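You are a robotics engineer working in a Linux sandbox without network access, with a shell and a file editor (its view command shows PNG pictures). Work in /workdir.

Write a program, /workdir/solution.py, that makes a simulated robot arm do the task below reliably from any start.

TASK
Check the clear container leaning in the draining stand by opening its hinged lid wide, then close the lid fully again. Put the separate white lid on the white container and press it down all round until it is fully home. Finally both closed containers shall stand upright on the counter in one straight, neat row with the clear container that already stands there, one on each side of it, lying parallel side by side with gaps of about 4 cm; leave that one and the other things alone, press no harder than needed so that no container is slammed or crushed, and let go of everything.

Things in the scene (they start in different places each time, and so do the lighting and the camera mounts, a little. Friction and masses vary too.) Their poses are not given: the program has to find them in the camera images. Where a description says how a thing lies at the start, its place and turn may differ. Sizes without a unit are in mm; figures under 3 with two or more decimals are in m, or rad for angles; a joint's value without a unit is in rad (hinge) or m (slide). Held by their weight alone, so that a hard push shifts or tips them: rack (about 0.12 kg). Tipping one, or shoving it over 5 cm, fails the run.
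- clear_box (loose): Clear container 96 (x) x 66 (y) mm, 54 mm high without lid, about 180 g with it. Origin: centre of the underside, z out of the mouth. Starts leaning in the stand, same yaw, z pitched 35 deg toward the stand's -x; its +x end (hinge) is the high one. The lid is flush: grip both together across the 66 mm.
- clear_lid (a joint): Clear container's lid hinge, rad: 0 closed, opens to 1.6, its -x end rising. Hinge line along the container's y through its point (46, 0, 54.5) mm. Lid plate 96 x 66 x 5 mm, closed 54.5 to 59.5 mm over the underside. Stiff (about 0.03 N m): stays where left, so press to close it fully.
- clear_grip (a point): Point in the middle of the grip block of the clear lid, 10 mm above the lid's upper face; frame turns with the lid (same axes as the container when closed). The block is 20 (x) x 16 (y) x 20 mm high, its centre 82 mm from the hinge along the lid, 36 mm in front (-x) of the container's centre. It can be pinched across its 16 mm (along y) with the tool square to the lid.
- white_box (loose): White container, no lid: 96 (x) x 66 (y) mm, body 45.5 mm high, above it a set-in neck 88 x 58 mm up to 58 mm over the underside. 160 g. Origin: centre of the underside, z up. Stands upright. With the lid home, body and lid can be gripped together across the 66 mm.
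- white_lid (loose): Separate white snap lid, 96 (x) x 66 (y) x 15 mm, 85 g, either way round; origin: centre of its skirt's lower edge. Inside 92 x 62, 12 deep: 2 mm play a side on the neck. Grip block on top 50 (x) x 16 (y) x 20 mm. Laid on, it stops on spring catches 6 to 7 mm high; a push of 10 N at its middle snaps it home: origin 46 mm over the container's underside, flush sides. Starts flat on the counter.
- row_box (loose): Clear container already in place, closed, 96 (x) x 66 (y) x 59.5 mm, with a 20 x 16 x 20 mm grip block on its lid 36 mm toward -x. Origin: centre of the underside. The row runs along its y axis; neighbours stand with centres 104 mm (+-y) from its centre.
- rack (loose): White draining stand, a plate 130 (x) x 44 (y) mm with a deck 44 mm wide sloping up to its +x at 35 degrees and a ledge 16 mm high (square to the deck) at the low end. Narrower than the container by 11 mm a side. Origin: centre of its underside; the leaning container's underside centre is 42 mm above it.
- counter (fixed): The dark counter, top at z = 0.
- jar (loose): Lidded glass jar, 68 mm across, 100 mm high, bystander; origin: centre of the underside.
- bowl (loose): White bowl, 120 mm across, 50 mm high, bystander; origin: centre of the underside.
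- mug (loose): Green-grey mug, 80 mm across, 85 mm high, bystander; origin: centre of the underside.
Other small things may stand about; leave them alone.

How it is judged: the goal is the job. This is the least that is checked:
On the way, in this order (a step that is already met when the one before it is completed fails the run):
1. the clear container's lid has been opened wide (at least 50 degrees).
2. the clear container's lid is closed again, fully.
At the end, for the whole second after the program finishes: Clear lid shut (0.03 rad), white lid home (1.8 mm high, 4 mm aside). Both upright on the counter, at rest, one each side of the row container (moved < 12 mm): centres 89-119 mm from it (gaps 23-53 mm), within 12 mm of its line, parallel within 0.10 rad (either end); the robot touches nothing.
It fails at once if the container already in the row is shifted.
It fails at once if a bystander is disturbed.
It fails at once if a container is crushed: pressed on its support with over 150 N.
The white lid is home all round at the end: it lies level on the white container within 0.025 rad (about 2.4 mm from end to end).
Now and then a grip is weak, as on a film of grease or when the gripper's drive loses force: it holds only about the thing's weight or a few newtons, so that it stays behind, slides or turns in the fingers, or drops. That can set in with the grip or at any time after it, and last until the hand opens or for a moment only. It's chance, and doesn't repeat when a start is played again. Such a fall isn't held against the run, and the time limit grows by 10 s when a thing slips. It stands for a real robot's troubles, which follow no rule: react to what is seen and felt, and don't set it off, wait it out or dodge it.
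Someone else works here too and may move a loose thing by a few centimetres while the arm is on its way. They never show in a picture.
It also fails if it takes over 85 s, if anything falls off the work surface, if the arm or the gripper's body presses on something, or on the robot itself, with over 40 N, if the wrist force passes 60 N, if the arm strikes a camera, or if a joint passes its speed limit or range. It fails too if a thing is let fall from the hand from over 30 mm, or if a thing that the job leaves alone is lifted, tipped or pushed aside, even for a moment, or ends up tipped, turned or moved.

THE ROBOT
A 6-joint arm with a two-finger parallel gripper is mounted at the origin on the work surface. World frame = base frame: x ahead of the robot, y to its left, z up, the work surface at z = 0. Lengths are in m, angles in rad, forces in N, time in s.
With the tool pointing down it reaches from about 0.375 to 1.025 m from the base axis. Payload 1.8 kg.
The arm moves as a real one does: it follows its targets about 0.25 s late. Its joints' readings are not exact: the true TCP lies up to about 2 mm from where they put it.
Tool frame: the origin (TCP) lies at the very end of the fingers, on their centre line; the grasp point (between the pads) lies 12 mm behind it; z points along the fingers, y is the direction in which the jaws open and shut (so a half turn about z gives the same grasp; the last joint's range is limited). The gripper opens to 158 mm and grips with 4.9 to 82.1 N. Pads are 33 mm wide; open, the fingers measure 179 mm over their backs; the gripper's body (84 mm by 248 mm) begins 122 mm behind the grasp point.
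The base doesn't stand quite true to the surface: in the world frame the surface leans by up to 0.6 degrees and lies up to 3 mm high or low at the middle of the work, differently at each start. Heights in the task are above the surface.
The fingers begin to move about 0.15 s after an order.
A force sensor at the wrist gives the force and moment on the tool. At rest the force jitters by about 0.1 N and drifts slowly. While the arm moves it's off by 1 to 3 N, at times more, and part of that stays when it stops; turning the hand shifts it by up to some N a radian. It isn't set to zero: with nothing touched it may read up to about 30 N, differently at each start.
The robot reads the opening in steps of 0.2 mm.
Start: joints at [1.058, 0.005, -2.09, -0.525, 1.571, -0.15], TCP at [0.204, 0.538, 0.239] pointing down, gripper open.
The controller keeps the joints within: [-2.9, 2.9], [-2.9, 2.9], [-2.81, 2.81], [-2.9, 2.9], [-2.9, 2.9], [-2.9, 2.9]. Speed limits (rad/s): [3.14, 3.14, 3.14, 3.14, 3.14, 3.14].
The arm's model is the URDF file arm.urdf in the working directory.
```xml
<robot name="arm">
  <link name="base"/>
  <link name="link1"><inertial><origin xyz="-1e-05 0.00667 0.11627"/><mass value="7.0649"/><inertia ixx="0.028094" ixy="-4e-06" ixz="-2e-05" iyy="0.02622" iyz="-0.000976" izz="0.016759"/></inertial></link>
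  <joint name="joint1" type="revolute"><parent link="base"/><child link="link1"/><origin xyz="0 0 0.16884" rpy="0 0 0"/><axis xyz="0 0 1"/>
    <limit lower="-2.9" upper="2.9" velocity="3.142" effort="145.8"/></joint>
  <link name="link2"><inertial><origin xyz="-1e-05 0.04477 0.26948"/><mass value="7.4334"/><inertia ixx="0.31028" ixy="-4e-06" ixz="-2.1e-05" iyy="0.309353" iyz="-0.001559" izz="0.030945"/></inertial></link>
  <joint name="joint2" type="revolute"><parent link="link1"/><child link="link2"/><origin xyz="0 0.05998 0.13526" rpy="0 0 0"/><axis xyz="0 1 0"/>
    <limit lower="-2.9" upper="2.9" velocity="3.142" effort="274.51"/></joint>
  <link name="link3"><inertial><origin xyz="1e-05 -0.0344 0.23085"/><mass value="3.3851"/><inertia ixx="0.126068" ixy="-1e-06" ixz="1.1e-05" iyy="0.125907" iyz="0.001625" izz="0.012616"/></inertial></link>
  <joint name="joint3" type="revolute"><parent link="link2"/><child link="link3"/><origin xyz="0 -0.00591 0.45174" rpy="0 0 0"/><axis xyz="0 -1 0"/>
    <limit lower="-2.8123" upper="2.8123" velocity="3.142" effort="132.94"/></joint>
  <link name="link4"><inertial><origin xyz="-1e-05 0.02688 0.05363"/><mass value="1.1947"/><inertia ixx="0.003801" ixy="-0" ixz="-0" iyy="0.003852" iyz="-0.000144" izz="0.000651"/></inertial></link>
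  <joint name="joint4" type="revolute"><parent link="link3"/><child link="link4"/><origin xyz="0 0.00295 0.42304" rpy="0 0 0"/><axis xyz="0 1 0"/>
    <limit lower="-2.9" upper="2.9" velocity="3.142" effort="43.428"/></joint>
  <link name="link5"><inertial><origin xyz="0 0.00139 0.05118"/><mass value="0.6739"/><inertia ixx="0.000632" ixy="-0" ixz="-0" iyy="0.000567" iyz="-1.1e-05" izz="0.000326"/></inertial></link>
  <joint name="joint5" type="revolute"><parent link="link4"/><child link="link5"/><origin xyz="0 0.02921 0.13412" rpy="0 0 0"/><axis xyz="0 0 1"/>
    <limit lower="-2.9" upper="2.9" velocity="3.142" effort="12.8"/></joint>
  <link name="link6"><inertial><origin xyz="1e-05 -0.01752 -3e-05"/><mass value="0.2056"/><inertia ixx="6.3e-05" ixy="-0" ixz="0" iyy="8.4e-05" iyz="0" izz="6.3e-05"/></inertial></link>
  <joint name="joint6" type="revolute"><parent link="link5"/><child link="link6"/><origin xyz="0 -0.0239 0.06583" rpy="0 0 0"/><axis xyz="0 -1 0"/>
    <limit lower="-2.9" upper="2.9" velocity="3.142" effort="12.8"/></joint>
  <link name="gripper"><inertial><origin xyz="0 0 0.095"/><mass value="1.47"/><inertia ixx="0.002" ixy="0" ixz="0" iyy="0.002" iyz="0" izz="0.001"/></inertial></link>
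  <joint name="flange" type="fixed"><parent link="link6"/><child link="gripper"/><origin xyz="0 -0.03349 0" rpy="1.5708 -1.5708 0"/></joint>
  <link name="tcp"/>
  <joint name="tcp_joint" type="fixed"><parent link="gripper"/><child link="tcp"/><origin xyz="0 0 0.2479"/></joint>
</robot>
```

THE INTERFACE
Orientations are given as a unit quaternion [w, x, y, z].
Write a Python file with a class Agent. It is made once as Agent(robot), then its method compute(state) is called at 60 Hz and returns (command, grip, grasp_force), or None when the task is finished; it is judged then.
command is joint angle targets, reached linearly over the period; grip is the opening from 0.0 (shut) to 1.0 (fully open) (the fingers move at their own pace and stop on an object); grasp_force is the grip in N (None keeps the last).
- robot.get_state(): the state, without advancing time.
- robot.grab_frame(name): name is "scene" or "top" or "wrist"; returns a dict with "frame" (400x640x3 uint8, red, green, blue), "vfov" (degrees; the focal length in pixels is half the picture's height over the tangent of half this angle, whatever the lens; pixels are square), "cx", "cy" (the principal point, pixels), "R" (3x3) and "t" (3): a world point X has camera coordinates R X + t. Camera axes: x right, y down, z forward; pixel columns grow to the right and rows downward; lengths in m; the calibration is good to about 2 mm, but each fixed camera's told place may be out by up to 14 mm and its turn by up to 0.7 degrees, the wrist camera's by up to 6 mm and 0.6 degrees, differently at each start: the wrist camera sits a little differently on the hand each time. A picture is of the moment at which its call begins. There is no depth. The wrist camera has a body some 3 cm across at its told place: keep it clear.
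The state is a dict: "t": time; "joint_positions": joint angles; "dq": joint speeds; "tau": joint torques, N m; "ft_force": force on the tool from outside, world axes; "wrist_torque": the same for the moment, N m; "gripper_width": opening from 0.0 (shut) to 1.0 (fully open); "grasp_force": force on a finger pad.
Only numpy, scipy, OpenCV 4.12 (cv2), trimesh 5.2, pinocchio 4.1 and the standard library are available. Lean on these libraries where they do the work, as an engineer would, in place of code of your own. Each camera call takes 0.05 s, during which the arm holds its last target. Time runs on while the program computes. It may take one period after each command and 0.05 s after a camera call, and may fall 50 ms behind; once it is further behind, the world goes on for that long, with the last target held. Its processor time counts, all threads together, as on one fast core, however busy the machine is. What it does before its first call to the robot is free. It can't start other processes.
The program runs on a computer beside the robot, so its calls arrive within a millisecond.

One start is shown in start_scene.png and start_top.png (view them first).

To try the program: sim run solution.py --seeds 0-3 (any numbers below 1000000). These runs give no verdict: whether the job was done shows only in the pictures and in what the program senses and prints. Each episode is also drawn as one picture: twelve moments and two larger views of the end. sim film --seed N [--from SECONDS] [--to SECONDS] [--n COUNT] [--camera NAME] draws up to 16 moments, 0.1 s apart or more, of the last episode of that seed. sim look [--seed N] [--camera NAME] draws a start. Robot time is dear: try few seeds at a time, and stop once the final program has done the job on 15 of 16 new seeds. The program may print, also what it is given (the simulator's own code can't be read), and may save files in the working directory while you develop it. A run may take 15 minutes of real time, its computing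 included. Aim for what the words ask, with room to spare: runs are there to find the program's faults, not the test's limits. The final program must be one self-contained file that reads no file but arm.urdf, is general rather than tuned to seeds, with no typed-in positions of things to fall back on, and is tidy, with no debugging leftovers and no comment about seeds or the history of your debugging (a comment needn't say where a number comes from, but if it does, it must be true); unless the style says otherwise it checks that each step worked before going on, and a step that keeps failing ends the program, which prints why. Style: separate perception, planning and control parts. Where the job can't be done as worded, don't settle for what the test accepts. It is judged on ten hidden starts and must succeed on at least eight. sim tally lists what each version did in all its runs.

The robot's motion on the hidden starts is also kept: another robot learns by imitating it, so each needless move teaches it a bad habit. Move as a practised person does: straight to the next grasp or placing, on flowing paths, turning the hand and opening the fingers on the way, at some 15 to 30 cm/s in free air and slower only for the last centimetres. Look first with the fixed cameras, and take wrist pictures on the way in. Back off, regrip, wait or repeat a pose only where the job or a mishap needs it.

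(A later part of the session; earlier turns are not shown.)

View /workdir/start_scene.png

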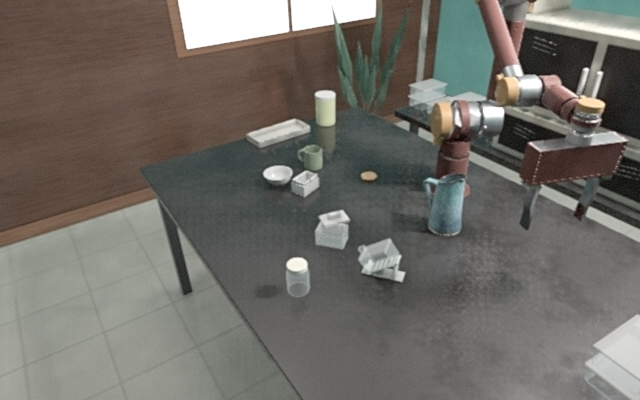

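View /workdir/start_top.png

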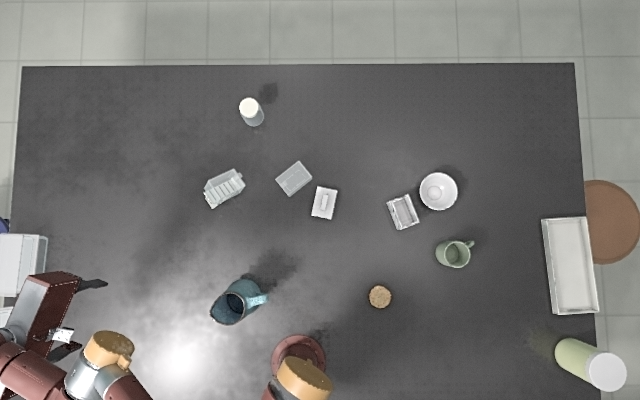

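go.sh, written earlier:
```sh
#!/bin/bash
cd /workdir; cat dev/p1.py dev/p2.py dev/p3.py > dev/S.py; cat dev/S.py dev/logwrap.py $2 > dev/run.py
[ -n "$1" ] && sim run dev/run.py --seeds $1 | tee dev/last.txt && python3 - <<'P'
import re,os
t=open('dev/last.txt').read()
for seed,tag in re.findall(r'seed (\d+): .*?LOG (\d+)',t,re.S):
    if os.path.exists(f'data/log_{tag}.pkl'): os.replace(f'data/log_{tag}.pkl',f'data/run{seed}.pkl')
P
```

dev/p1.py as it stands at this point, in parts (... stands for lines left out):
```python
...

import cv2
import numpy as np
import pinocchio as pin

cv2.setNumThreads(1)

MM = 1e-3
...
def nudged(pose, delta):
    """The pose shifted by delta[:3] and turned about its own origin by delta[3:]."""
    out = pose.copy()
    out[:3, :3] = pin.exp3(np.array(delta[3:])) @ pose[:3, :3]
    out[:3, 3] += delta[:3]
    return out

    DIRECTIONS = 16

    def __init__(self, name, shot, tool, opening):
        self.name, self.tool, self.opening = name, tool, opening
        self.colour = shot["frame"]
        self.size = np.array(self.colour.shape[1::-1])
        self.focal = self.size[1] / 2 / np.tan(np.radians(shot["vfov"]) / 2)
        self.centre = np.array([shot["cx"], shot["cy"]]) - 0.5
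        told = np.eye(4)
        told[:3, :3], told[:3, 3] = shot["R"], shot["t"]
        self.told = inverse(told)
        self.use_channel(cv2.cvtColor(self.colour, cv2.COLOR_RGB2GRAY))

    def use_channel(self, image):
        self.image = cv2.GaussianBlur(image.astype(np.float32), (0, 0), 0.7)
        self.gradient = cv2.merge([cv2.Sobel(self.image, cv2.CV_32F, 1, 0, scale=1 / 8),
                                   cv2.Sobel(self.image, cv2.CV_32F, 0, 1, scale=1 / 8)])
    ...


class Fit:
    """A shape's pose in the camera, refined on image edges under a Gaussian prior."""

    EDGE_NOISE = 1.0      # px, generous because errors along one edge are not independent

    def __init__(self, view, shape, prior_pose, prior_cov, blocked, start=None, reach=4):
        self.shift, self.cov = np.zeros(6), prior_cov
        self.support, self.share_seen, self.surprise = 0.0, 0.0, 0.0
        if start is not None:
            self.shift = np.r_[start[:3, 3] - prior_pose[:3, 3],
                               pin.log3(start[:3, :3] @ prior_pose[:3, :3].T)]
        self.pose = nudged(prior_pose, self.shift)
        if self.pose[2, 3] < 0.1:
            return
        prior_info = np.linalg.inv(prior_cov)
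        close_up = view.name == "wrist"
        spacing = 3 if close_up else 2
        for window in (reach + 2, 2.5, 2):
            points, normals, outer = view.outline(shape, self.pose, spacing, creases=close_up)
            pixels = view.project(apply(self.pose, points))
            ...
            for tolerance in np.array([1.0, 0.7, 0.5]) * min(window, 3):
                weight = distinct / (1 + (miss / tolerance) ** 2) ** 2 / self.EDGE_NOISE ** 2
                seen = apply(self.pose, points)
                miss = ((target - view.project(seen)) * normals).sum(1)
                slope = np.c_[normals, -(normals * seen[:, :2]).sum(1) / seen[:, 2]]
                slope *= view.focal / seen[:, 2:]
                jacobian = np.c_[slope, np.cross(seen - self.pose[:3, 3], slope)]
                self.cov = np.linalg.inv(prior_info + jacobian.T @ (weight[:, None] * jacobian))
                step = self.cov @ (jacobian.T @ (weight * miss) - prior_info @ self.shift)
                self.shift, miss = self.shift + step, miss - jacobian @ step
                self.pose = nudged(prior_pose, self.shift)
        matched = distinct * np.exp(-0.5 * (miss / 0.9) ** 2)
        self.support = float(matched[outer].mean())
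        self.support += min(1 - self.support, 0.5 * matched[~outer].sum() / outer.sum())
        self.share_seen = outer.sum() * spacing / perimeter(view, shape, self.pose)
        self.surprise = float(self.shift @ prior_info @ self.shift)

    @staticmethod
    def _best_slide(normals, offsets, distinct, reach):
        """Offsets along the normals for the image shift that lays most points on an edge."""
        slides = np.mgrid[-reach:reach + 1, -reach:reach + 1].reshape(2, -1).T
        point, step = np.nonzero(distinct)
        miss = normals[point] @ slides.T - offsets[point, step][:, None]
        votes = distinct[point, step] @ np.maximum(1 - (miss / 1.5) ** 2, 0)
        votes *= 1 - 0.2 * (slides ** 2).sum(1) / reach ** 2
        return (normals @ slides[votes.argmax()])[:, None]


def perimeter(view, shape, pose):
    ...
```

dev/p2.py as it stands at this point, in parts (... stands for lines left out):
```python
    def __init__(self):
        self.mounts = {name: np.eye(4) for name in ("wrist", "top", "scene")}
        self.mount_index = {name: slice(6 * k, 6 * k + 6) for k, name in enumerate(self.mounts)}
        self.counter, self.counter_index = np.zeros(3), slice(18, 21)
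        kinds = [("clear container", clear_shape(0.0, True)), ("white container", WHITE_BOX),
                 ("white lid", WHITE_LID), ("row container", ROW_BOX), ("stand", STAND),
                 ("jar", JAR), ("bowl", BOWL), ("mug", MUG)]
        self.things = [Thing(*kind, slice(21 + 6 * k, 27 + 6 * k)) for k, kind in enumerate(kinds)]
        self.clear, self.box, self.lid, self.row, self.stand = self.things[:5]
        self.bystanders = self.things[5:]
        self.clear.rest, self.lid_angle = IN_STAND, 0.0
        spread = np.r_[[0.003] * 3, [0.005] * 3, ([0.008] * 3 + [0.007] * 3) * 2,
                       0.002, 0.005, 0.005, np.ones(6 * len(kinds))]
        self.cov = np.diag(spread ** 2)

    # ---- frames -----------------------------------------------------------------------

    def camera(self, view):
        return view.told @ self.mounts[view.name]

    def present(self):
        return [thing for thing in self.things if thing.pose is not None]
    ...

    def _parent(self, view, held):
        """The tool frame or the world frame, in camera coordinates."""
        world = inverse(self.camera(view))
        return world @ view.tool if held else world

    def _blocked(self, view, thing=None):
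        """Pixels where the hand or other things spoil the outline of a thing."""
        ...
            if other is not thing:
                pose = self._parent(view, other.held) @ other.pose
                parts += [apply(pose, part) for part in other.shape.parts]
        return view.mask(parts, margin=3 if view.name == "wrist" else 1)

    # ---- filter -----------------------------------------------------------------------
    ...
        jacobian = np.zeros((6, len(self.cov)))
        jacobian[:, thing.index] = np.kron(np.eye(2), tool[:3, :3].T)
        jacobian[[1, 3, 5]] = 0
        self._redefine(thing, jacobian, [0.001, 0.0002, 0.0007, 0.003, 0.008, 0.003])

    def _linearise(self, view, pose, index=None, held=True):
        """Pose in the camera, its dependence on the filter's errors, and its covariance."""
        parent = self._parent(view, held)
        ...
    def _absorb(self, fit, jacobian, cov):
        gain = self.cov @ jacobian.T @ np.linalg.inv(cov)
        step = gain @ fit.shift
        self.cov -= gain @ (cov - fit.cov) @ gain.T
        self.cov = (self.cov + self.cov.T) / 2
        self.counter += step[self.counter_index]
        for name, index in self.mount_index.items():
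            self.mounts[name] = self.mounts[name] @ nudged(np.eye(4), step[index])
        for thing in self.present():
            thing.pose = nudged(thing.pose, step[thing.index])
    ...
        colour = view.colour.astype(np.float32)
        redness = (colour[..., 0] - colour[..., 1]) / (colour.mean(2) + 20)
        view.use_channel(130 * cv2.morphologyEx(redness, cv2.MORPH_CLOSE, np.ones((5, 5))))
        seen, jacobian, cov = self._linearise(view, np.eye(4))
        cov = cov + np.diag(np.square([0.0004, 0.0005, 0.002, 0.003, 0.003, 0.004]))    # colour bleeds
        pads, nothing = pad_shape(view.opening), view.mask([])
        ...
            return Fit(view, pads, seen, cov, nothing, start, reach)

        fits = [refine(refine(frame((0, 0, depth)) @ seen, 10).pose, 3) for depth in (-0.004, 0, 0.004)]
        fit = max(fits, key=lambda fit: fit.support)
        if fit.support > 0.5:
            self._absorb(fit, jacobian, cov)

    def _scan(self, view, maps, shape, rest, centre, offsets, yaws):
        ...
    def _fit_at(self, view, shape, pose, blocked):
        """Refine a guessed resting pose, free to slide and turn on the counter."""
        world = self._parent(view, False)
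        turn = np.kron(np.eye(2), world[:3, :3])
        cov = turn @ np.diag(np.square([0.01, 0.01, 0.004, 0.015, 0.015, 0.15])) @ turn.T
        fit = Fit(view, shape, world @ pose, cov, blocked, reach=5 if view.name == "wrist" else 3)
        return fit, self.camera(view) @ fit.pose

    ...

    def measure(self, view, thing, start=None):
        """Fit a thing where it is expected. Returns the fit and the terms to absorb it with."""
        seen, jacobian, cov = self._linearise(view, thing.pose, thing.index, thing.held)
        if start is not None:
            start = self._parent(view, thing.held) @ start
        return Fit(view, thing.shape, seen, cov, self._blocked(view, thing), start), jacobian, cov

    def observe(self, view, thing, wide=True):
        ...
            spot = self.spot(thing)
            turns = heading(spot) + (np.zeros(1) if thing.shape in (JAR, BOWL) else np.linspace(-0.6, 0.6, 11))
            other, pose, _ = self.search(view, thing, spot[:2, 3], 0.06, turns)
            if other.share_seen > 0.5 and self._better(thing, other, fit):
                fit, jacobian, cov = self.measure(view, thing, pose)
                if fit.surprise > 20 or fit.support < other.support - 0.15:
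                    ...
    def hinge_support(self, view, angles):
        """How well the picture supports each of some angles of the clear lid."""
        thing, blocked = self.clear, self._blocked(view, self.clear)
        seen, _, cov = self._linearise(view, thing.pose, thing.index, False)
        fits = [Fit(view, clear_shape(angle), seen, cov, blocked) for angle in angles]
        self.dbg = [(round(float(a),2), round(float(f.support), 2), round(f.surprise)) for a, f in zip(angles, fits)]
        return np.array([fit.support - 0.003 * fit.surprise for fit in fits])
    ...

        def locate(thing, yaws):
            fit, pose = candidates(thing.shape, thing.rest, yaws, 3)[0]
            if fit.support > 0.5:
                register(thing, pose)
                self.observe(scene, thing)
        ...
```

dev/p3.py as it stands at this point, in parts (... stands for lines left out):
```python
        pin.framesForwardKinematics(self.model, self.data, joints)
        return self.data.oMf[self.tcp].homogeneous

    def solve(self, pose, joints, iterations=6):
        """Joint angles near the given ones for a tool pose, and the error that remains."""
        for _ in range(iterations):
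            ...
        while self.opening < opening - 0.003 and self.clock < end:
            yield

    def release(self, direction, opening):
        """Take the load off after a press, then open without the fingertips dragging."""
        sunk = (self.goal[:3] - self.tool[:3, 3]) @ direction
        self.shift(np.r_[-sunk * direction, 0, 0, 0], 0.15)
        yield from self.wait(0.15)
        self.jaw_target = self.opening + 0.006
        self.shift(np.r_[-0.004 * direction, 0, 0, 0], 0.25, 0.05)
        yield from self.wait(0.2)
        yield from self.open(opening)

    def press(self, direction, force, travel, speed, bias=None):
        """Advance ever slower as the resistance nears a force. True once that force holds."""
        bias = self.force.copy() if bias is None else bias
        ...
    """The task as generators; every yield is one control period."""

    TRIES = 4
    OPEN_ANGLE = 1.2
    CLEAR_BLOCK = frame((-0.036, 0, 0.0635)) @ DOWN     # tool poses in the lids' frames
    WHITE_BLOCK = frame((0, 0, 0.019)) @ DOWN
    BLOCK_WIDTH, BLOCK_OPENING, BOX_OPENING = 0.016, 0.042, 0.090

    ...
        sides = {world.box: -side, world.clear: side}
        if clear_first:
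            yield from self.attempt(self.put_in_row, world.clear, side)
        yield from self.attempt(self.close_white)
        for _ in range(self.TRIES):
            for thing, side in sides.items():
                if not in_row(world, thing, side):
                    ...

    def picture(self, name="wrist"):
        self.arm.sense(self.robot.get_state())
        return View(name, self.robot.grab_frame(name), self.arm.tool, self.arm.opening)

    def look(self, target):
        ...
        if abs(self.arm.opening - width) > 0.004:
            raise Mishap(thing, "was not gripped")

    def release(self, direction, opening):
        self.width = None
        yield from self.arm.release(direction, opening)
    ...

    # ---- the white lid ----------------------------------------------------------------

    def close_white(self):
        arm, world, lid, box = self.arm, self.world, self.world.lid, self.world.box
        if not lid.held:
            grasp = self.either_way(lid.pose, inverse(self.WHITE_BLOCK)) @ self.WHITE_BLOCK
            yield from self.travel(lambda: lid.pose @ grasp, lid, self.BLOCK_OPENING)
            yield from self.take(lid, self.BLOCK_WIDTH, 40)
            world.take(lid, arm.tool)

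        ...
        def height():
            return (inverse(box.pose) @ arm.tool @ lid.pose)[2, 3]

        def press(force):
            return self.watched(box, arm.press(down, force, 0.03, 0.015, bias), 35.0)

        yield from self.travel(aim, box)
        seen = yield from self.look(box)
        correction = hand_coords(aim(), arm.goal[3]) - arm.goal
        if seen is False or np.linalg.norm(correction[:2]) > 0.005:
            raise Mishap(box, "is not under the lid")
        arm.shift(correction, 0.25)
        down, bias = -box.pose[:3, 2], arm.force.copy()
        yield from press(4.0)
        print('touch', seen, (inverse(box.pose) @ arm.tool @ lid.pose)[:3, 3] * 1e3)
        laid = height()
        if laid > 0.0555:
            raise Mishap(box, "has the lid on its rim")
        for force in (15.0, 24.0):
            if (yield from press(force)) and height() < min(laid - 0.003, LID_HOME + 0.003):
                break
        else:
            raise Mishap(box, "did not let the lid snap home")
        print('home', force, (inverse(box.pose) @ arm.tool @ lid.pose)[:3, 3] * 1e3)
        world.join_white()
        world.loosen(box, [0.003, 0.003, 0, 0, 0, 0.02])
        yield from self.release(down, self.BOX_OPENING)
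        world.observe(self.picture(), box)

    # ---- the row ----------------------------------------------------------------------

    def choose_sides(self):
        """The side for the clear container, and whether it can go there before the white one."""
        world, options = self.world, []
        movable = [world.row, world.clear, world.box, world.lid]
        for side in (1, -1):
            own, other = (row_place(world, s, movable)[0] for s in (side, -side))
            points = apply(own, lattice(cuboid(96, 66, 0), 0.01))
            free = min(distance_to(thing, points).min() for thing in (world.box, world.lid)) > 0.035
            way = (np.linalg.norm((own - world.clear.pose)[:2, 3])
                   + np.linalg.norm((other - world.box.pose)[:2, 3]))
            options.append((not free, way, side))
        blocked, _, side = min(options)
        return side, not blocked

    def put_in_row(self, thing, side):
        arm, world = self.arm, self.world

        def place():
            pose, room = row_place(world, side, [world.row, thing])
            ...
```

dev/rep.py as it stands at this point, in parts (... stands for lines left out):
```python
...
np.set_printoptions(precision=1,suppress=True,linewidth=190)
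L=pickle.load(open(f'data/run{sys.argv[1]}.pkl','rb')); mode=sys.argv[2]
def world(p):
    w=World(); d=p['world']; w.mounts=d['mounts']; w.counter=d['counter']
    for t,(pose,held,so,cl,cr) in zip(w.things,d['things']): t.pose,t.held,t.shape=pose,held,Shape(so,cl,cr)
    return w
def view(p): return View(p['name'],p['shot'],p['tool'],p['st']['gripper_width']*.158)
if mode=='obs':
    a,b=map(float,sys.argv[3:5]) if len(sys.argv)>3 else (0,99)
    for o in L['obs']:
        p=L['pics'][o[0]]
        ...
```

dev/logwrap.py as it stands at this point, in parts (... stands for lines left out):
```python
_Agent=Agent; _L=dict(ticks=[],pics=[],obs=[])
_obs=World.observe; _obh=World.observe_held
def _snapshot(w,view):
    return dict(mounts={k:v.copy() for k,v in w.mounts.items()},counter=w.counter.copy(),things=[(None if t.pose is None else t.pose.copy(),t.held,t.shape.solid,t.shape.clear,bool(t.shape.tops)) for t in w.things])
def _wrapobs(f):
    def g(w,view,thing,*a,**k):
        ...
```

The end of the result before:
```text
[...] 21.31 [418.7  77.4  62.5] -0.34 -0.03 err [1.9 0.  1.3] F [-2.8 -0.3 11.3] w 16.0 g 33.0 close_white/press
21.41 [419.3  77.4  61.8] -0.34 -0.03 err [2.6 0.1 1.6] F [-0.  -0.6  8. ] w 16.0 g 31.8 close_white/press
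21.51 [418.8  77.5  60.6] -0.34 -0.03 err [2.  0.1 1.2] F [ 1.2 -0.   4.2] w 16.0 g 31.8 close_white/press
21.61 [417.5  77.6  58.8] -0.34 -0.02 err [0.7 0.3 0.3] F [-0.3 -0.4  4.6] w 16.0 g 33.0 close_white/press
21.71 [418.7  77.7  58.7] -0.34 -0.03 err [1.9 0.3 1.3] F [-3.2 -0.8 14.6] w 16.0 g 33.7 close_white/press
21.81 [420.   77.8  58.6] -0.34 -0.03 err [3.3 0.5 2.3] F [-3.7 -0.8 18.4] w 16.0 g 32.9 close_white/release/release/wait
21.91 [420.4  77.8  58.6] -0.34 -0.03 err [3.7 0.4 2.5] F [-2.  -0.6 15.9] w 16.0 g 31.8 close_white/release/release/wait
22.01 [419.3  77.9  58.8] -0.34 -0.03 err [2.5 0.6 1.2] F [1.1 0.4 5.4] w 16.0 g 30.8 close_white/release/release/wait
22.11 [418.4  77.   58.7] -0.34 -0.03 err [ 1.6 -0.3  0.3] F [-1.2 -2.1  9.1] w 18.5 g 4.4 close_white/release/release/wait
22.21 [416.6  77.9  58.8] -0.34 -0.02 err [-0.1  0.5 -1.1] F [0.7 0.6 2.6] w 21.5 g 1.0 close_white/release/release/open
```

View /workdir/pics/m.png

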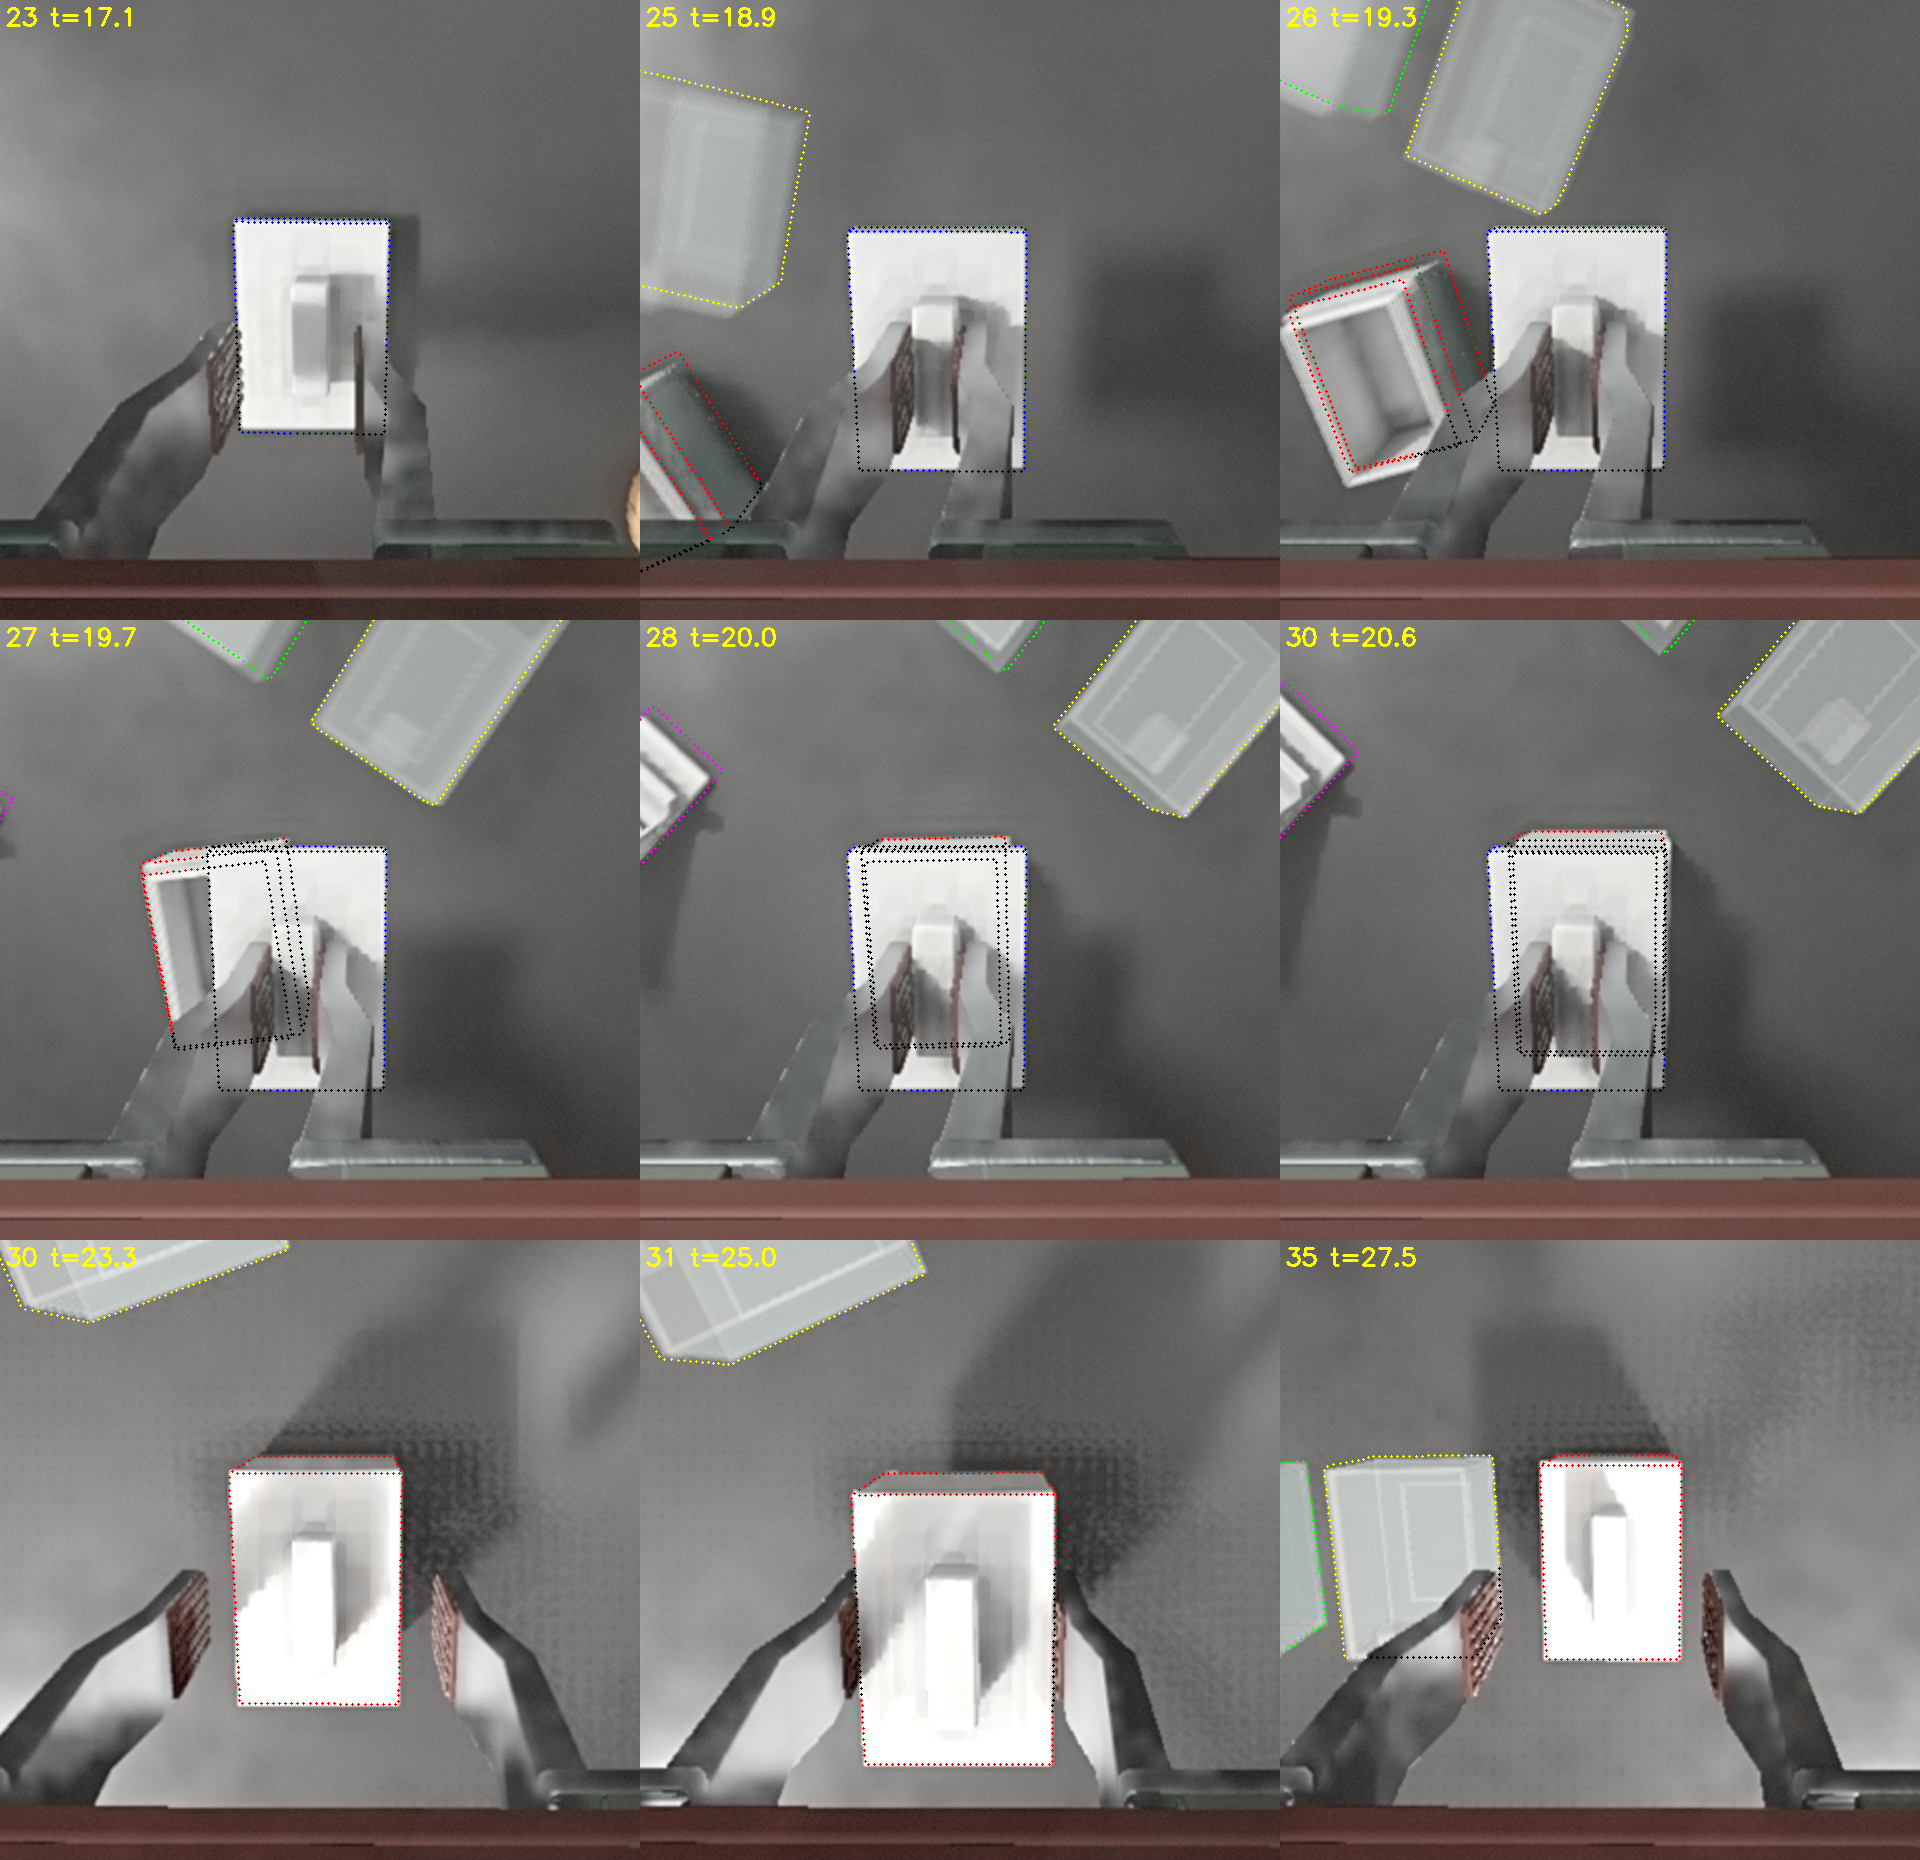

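```bash
cd /workdir; python3 - <<'E'
s=open('dev/p1.py').read()
s=s.replace('''    def __init__(self, name, shot, tool, opening):
        self.name, self.tool, self.opening = name, tool, opening
''','''    def __init__(self, name, shot, tool, opening, twist):
        self.name, self.tool, self.opening = name, tool, opening
''').replace('''        self.told = inverse(told)
''','''        self.told = inverse(told)
        self.twist = np.zeros(6)    # the camera's velocity, in its own axes
        if name == "wrist":
            self.twist = pin.SE3(told @ tool).action @ twist
''')
s=s.replace('''    """A shape's pose in the camera, refined on image edges under a Gaussian prior."""
''','''    """A shape's pose in the camera, refined on image edges under a Gaussian prior.

    The seven unknowns are a shift, a turn, and the pixels by which bright things look swollen.
    """
''').replace('''prior_pose, prior_cov, blocked, start=None, reach=4):
        self.shift, self.cov = np.zeros(6), prior_cov''','''prior, blocked, start=None, reach=4):
        prior_pose, swelling, prior_cov = prior
        self.shift, self.cov = np.zeros(7), prior_cov''').replace("            self.shift = np.r_[start[:3, 3] - prior_pose[:3, 3],\n                               pin","            self.shift[:6] = np.r_[start[:3, 3] - prior_pose[:3, 3],\n                                   pin")
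s=s.replace("np.array(delta[3:])","np.array(delta[3:6])")
s=s.replace("miss = ((target - view.project(seen)) * normals).sum(1)","miss = ((target - view.project(seen)) * normals).sum(1) - swelling - self.shift[6]").replace("np.cross(seen - self.pose[:3, 3], slope)]","np.cross(seen - self.pose[:3, 3], slope), np.ones(len(seen))]")
s=s.replace("        spacing = 3 if close_up else 2\n","        spacing = 2.5 if close_up else 2\n")
a=s.index("        self.support = float(matched"); b=s.index("        self.share_seen = outer")
s=s[:a]+'''        self.support = self._support(matched * np.where(outer, 1.0, 0.5), outer, normals)
'''+s[b:]
s=s.replace('''    @staticmethod
    def _best_slide''','''    @staticmethod
    def _support(matched, outer, normals):
        """Share of the outline confirmed; low also if the shape has only slid along its long edges."""
        overall = min(1.0, matched.sum() / outer.sum())
        facing = (normals @ np.linalg.eigh(normals[outer].T @ normals[outer])[1]) ** 2
        by_axis = (matched @ facing + 2 * overall) / (outer @ facing + 2)
        return float(min(overall, by_axis.min() + 0.2))

    @staticmethod
    def _best_slide''')
open('dev/p1.py','w').write(s)

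s=open('dev/p2.py').read()
s=s.replace('''        self.counter, self.counter_index = np.zeros(3), slice(18, 21)
''','''        self.counter, self.counter_index = np.zeros(3), slice(18, 21)
        # Wrist pictures: s by which motion blur trails, px by which white and clear things swell.
        self.optics, self.optics_index = np.array([0.004, 0.1, 0.1]), slice(21, 24)
''').replace("slice(21 + 6 * k, 27 + 6 * k)","slice(24 + 6 * k, 30 + 6 * k)").replace("0.002, 0.005, 0.005, np.ones","0.002, 0.005, 0.005, 0.01, 0.3, 0.2, np.ones")
s=s.replace("        return view.told @ self.mounts[view.name]\n","        return view.told @ self.mounts[view.name] @ nudged(np.eye(4), -self.optics[0] * view.twist)\n")
s=s.replace('''        world = inverse(self.camera(view))
        return world @ view.tool if held else world
''','''        if held:
            return inverse(view.told @ self.mounts[view.name]) @ view.tool
        return inverse(self.camera(view))
''')
s=s.replace('margin=3 if view.name','margin=2 if view.name')
a=s.index("    def _linearise"); b=s.index("        self.cov -= gain")
s=s[:a]+'''    def _expect(self, view, thing=None):
        """Prior of a Fit to a thing (or else the hand), and its dependence on the filter's errors."""
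        held = thing is None or thing.held
        parent = self._parent(view, held)
        seen = parent if thing is None else parent @ thing.pose
        by_camera = -np.eye(7, 6)
        by_camera[:3, 3:] = pin.skew(seen[:3, 3])
        jacobian, swelling = np.zeros((7, len(self.cov))), 0.0
        jacobian[:, self.mount_index[view.name]] = by_camera
        by_time = -by_camera @ view.twist * (not held)
        jacobian[:, self.optics_index.start] = by_time
        if thing is None:
            noise = [0.0005, 0.0006, 0.0022, 0.005, 0.005, 0.005, 0.01]
        elif view.name != "wrist":
            noise = [0.001, 0.001, 0.015, 0.01, 0.01, 0.005, 0.01]
        elif thing in self.bystanders or thing is self.stand:       # their shapes are rough
            noise = [0.0015, 0.0015, 0.004, 0.02, 0.02, 0.02, 0.7]
        else:
            k = 2 if thing.shape.clear else 1
            jacobian[6, self.optics_index.start + k], swelling = 1, self.optics[k]
            noise = ([0.0003, 0.0003, 0.001, 0.015, 0.006, 0.003, 0.15] if held else
                     [0.0006, 0.0006, 0.0012, 0.006, 0.006, 0.003, 0.15])
        if thing is not None:
            jacobian[:6, thing.index] = np.kron(np.eye(2), parent[:3, :3])
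        cov = jacobian @ self.cov @ jacobian.T + np.diag(np.square(noise))
        return (seen, swelling, cov + 0.004 ** 2 * np.outer(by_time, by_time)), jacobian

    def _absorb(self, fit, jacobian, cov):
        gain = self.cov @ jacobian.T @ np.linalg.inv(cov)
        step = gain @ fit.shift
'''+s[b:]
s=s.replace("        self.counter += step[self.counter_index]\n","        self.counter += step[self.counter_index]\n        self.optics += step[self.optics_index]\n")
a=s.index("        seen, jacobian, cov = self._linearise(view, np.eye(4))"); b=s.index("        fit = max(fits, key=lambda fit: fit.support)")
s=s[:a]+'''        prior, jacobian = self._expect(view)
        pads, nothing = pad_shape(view.opening), view.mask([])
        rough = [Fit(view, pads, prior, nothing, frame((0, 0, depth)) @ prior[0], reach=10)
                 for depth in (-0.004, 0, 0.004)]
        fits = [Fit(view, pads, prior, nothing, fit.pose, reach=3) for fit in rough]
'''+s[b:]
s=s.replace('''        if fit.support > 0.5:
            self._absorb(fit, jacobian, cov)''','''        if fit.support > 0.5:
            self._absorb(fit, jacobian, prior[2])''')
s=s.replace('''        turn = np.kron(np.eye(2), world[:3, :3])
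        cov = turn @ np.diag(np.square([0.01, 0.01, 0.004, 0.015, 0.015, 0.15])) @ turn.T
        fit = Fit(view, shape, world @ pose, cov, blocked, reach=5 if view.name == "wrist" else 3)''','''        turn = block_diag(world[:3, :3], world[:3, :3], 1)
        cov = turn @ np.diag(np.square([0.01, 0.01, 0.004, 0.015, 0.015, 0.15, 0.1])) @ turn.T
        fit = Fit(view, shape, (world @ pose, 0.0, cov), blocked, reach=5 if view.name == "wrist" else 3)''')
s=s.replace('''        seen, jacobian, cov = self._linearise(view, thing.pose, thing.index, thing.held)
''','''        prior, jacobian = self._expect(view, thing)
''').replace("Fit(view, thing.shape, seen, cov, self._blocked(view, thing), start), jacobian, cov","Fit(view, thing.shape, prior, self._blocked(view, thing), start), jacobian, prior[2]")
s=s.replace("seen, _, cov = self._linearise(view, thing.pose, thing.index, False)","prior, _ = self._expect(view, thing)").replace("clear_shape(angle), seen, cov, blocked","clear_shape(angle), prior, blocked")
s=s.replace("[0.001, 0.0002, 0.0007, 0.003, 0.008, 0.003]","[0.001, 0.0002, 0.0005, 0.002, 0.002, 0.003]")
s=s.replace("if other.share_seen > 0.5 and self._better","if other.share_seen > (0.5 if thing.shape.clear else 0.2) and self._better")
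open('dev/p2.py','w').write(s)
s=open('dev/p1.py').read().replace("import pinocchio as pin\n","import pinocchio as pin\nfrom scipy.linalg import block_diag\n"); open('dev/p1.py','w').write(s)

s=open('dev/p3.py').read()
s=s.replace("        return View(name, self.robot.grab_frame(name), self.arm.tool, self.arm.opening)","        return View(name, self.robot.grab_frame(name), self.arm.tool, self.arm.opening, self.arm.twist())")
s=s.replace('''    def solve(self''','''    def twist(self):
        """The tool's measured velocity, in its own axes."""
        joints = np.array(self.state["joint_positions"])
        return pin.computeFrameJacobian(self.model, self.data, joints, self.tcp, pin.LOCAL) @ self.state["dq"]

    def solve(self''')
s=s.replace('''        sunk = (self.goal[:3] - self.tool[:3, 3]) @ direction
        self.shift(np.r_[-sunk * direction, 0, 0, 0], 0.15)
        yield from self.wait(0.15)
''','''        self.unload()
        yield from self.wait(0.2)
''').replace('''    def release(self, direction, opening):
        """Take''','''    def unload(self):
        """Bring the target back to where the hand is, which ends a press."""
        self.shift(np.r_[self.tool[:3, 3] - self.goal[:3], 0, 0, 0], 0.15)

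    def release(self, direction, opening):
        """Take''')
a=s.index("    def press(self,"); b=s.index("# ====",a)
s=s[:a]+'''    def press(self, direction, force, travel, speed, bias=None, line=None):
        """Advance ever slower as the resistance nears a force. True once that force holds.

        The arm yields sideways under load, so the hand is steered back onto its line.
        """
        bias = self.force.copy() if bias is None else bias
        origin, held, end = self.goal[:3], 0, self.clock + 1.5 + travel / speed
        line = origin if line is None else line
        try:
            while held < 3 and (self.goal[:3] - origin) @ direction < travel and self.clock < end:
                felt, aside = (bias - self.force) @ direction, self.tool[:3, 3] - line
                aside -= direction * (aside @ direction)
                self.drift[:3] = (direction * speed * np.clip(1.15 - felt / force, -1.0, 1.0)
                                  - 5 * aside * (felt > 2.0))
                held = held + 1 if felt > force else 0
                yield
        finally:
            self.drift = np.zeros(6)
        return held >= 3


'''+s[b:]
a=s.index("        def press(force):"); b=s.index("    # ---- the row ---")
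s=s[:a]+'''        yield from self.travel(aim, box)
        world.loosen(box, [0.001, 0.001, 0, 0, 0, 0.005])      # this closest look counts most
        seen = yield from self.look(box)
        correction = hand_coords(aim(), arm.goal[3]) - arm.goal
        if seen is False or np.linalg.norm(correction[:2]) > 0.005:
            raise Mishap(box, "is not under the lid")
        arm.shift(correction, 0.25)

        down, bias, line = -box.pose[:3, 2], arm.force.copy(), arm.goal[:3]
        yield from self.watched(box, arm.press(down, 4.0, 0.03, 0.016, bias), 35.0)
        laid = height()
        print('touch', seen, correction[:2] * 1e3, (inverse(box.pose) @ arm.tool @ lid.pose)[:3, 3] * 1e3)
        if laid > 0.0555:
            arm.unload()
            raise Mishap(box, "has the lid on its rim")
        firm = yield from self.watched(box, arm.press(down, self.SNAP_FORCE, 0.02, 0.012, bias, line), 35.0)
        home = firm and laid - height() > 0.003 and abs(height() - LID_HOME) < 0.003
        print('home', home, (inverse(box.pose) @ arm.tool @ lid.pose)[:3, 3] * 1e3)
        world.join_white()
        world.loosen(box, [0.003, 0.003, 0, 0, 0, 0.02])
        yield from self.release(down, self.BOX_OPENING if home else self.BLOCK_OPENING)
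        world.observe(self.picture(), box)
        return home

    def push_white_home(self):
        """Press on the lid's block with the closed fingertips, which cannot slip, and gauge it."""
        arm, box = self.arm, self.world.box
        above = frame((0, 0, 0.093)) @ self.either_way(box.pose, DOWN) @ DOWN
        arm.shift(hand_coords(box.pose @ above, arm.goal[3]) - arm.goal, 0.5)
        yield from arm.settle(0.003)
        yield from arm.grip(10)
        down = -box.pose[:3, 2]
        yield from arm.press(down, 1.4 * self.SNAP_FORCE, 0.025, 0.015)
        height = (inverse(box.pose) @ arm.tool)[2, 3] - 0.035
        print('pushed', height)
        arm.unload()
        arm.shift(np.r_[-0.008 * down, 0, 0, 0], 0.3)
        yield from arm.finish()
        if height > LID_HOME + 0.003:
            raise Mishap(box, "did not let the lid snap home")

'''+s[b:]
s=s.replace("        yield from self.attempt(self.close_white)\n","        if not (yield from self.attempt(self.close_white)):\n            yield from self.attempt(self.push_white_home)\n")
s=s.replace("    OPEN_ANGLE = 1.2\n","    OPEN_ANGLE = 1.2\n    SNAP_FORCE = 15.0\n").replace("self.take(lid, self.BLOCK_WIDTH, 40)","self.take(lid, self.BLOCK_WIDTH, 28)")
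s=s.replace('''    def close_white(self):
''','''    def close_white(self):
        """Lay the lid on and press it. Returns whether it was felt to go all the way home."""
''')
open('dev/p3.py','w').write(s)
s=open('dev/rep.py').read()
s=s.replace("def view(p): return View(p['name'],p['shot'],p['tool'],p['st']['gripper_width']*.158)","""A=Arm()
def view(p):
    A.state=p['st']; return View(p['name'],p['shot'],p['tool'],p['st']['gripper_width']*.158,A.twist())""").replace("w.counter=d['counter']","w.counter=d['counter']; w.optics=d.get('optics',w.optics)")
s+='''
if mode=='replay':
    P=L['pics']; w=World(); V=[view(p) for p in P]; w.calibrate_wrist(V[2]); w.survey(V[0],V[1]); out=[]; done=set()
    for k in range(3,len(P)):
        if P[k]['name']!='wrist': continue
        ww=world(P[k])
        for t,u in zip(w.things,ww.things):
            if u.held or u.pose is None or (t is w.clear and P[k]['st']['t']>4.5) or t is w.stand or (t is w.box and w.lid.pose is None): done.add(t)
            if t in done: t.pose,t.held,t.shape=u.pose,u.held,u.shape
        for t in w.things[:4]:
            if t in done: continue
            f=w.measure(V[k],t)[0]; r=w.observe(V[k],t,wide=(t is not w.row))
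            if r is not None: out.append((f.surprise,f.support)); 
            if r is not None and (len(sys.argv)>3 or f.surprise>15 or not r): print('   ',k,t.name,r,'%.2f %.2f %.0f'%(f.support,f.share_seen,f.surprise),f.shift*1e3)
    print(sys.argv[1],'median sur %.1f mean %.1f sup %.2f'%(np.median(out,0)[0],*np.mean(out,0)),'optics',w.optics*1e3,'mount',w.mounts['wrist'][:3,3]*1e3)
'''
open('dev/rep.py','w').write(s)
s=open('dev/logwrap.py').read().replace("counter=w.counter.copy(),","counter=w.counter.copy(),optics=w.optics.copy(),"); open('dev/logwrap.py','w').write(s)
E
sed -i 's/tool,\.158)/tool,.158,np.zeros(6))/g' dev/t4.py dev/t5.py dev/t6.py; dev/go.sh; for i in $(seq 2 15); do python3 dev/rep.py $i replay; done
```

```text
2 median sur 0.8 mean 1.5 sup 0.91 optics [  4.2 313.3 -25.6] mount [-0.9 -4.  -1.5]
    27 white container False 0.49 1.01 19 [  -1.7    2.1    0.7    0.3    4.9    2.  -155.6]
3 median sur 1.1 mean 1.9 sup 0.95 optics [ -0.2 495.5  56.7] mount [-0.6  0.2  2.2]
    27 white container False 0.71 1.00 44 [ -1.4  -0.1  -6.5   6.8   5.6  -1.  532.7]
4 median sur 0.9 mean 2.5 sup 0.91 optics [  0.2 455.1  77. ] mount [-0.5  2.9 -3. ]
    29 white container False 0.46 1.02 10 [-1.2 -1.  -0.1 -7.5 13.6  3.3 -0.9]
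5 median sur 1.2 mean 1.5 sup 0.94 optics [  0.1 307.6  65.6] mount [-1.8  4.9 -1.5]
    24 white container True 1.00 0.45 16 [-0.7  0.3 -0.  25.9  7.  -1.9 33.5]
6 median sur 1.2 mean 1.8 sup 0.95 optics [  0.1 268.8 -40.6] mount [-2.9 -0.5  3.6]
    29 white container False 0.58 0.99 26 [ -1.    1.   -5.2  -5.5   2.5   3.4 286. ]
7 median sur 1.1 mean 2.1 sup 0.94 optics [  0.7 465.9  89.4] mount [1.9 0.8 1. ]
    33 white container False 0.77 1.01 52 [ -0.8  -0.   -6.9  17.6   0.3   0.3 614.1]
8 median sur 1.4 mean 2.7 sup 0.94 optics [  3.3 298.3   8.1] mount [ 2.4 -1.2  0.4]
    28 white container False 0.59 1.01 26 [ 1.4  1.4  0.2 30.4 -6.3  4.3 59.4]
9 median sur 1.4 mean 2.2 sup 0.92 optics [  4.1 173.8  20.9] mount [-2.2 -0.6  1.7]
    33 white container False 0.48 1.01 15 [ 0.   0.5 -0.7 23.8 -2.7  0.4 50.2]
10 median sur 1.3 mean 2.0 sup 0.92 optics [  0.2 277.7  37.3] mount [ 2.8 -2.  -3.2]
    23 white container False 0.00 0.20 0 [ 0.   0.  -0.   0.   0.  -0.  -0.3]
    30 white container False 0.56 1.01 22 [-1.6 -2.6 -0.7  3.7  4.7  0.5 28.7]
11 median sur 1.7 mean 2.6 sup 0.90 optics [  9.8 585.2 275.8] mount [-1.  -3.3 -3.5]
    29 white container False 0.33 1.01 17 [ -0.5  -1.2  -1.6 -19.9  -1.5   5.2  65.2]
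12 median sur 1.1 mean 2.3 sup 0.95 optics [ -0.  344.3 190.2] mount [-0.4  1.6  3.8]
    27 white container False 0.57 1.01 28 [ -1.1   1.4  -5.6  -0.7   2.2   0.8 265.5]
13 median sur 1.1 mean 2.6 sup 0.90 optics [  0.6 370.6  73.7] mount [-2.5 -0.5  1.9]
    33 white container False 1.00 0.99 48 [   4.    -2.1   -1.3   -9.6  -11.8   -2.  -107.5]
    34 white container True 0.92 1.00 41 [  3.9  -2.2  -0.5  -7.  -12.8  -1.6 -12.5]
    37 white container False 0.51 0.99 23 [  0.7   1.7  -0.3  27.7  -1.5  -1.4 -14.1]
14 median sur 1.0 mean 4.1 sup 0.93 optics [  0.2 293.3  41. ] mount [-2.5 -2.8  0.5]
    24 row container False 0.47 0.46 0 [-0.2  0.2 -0.7 -0.8 -0.2  0.8 -3.5]
15 median sur 2.2 mean 2.5 sup 0.90 optics [ 12.1 482.3 214.2] mount [4.4 1.5 2.9]
```

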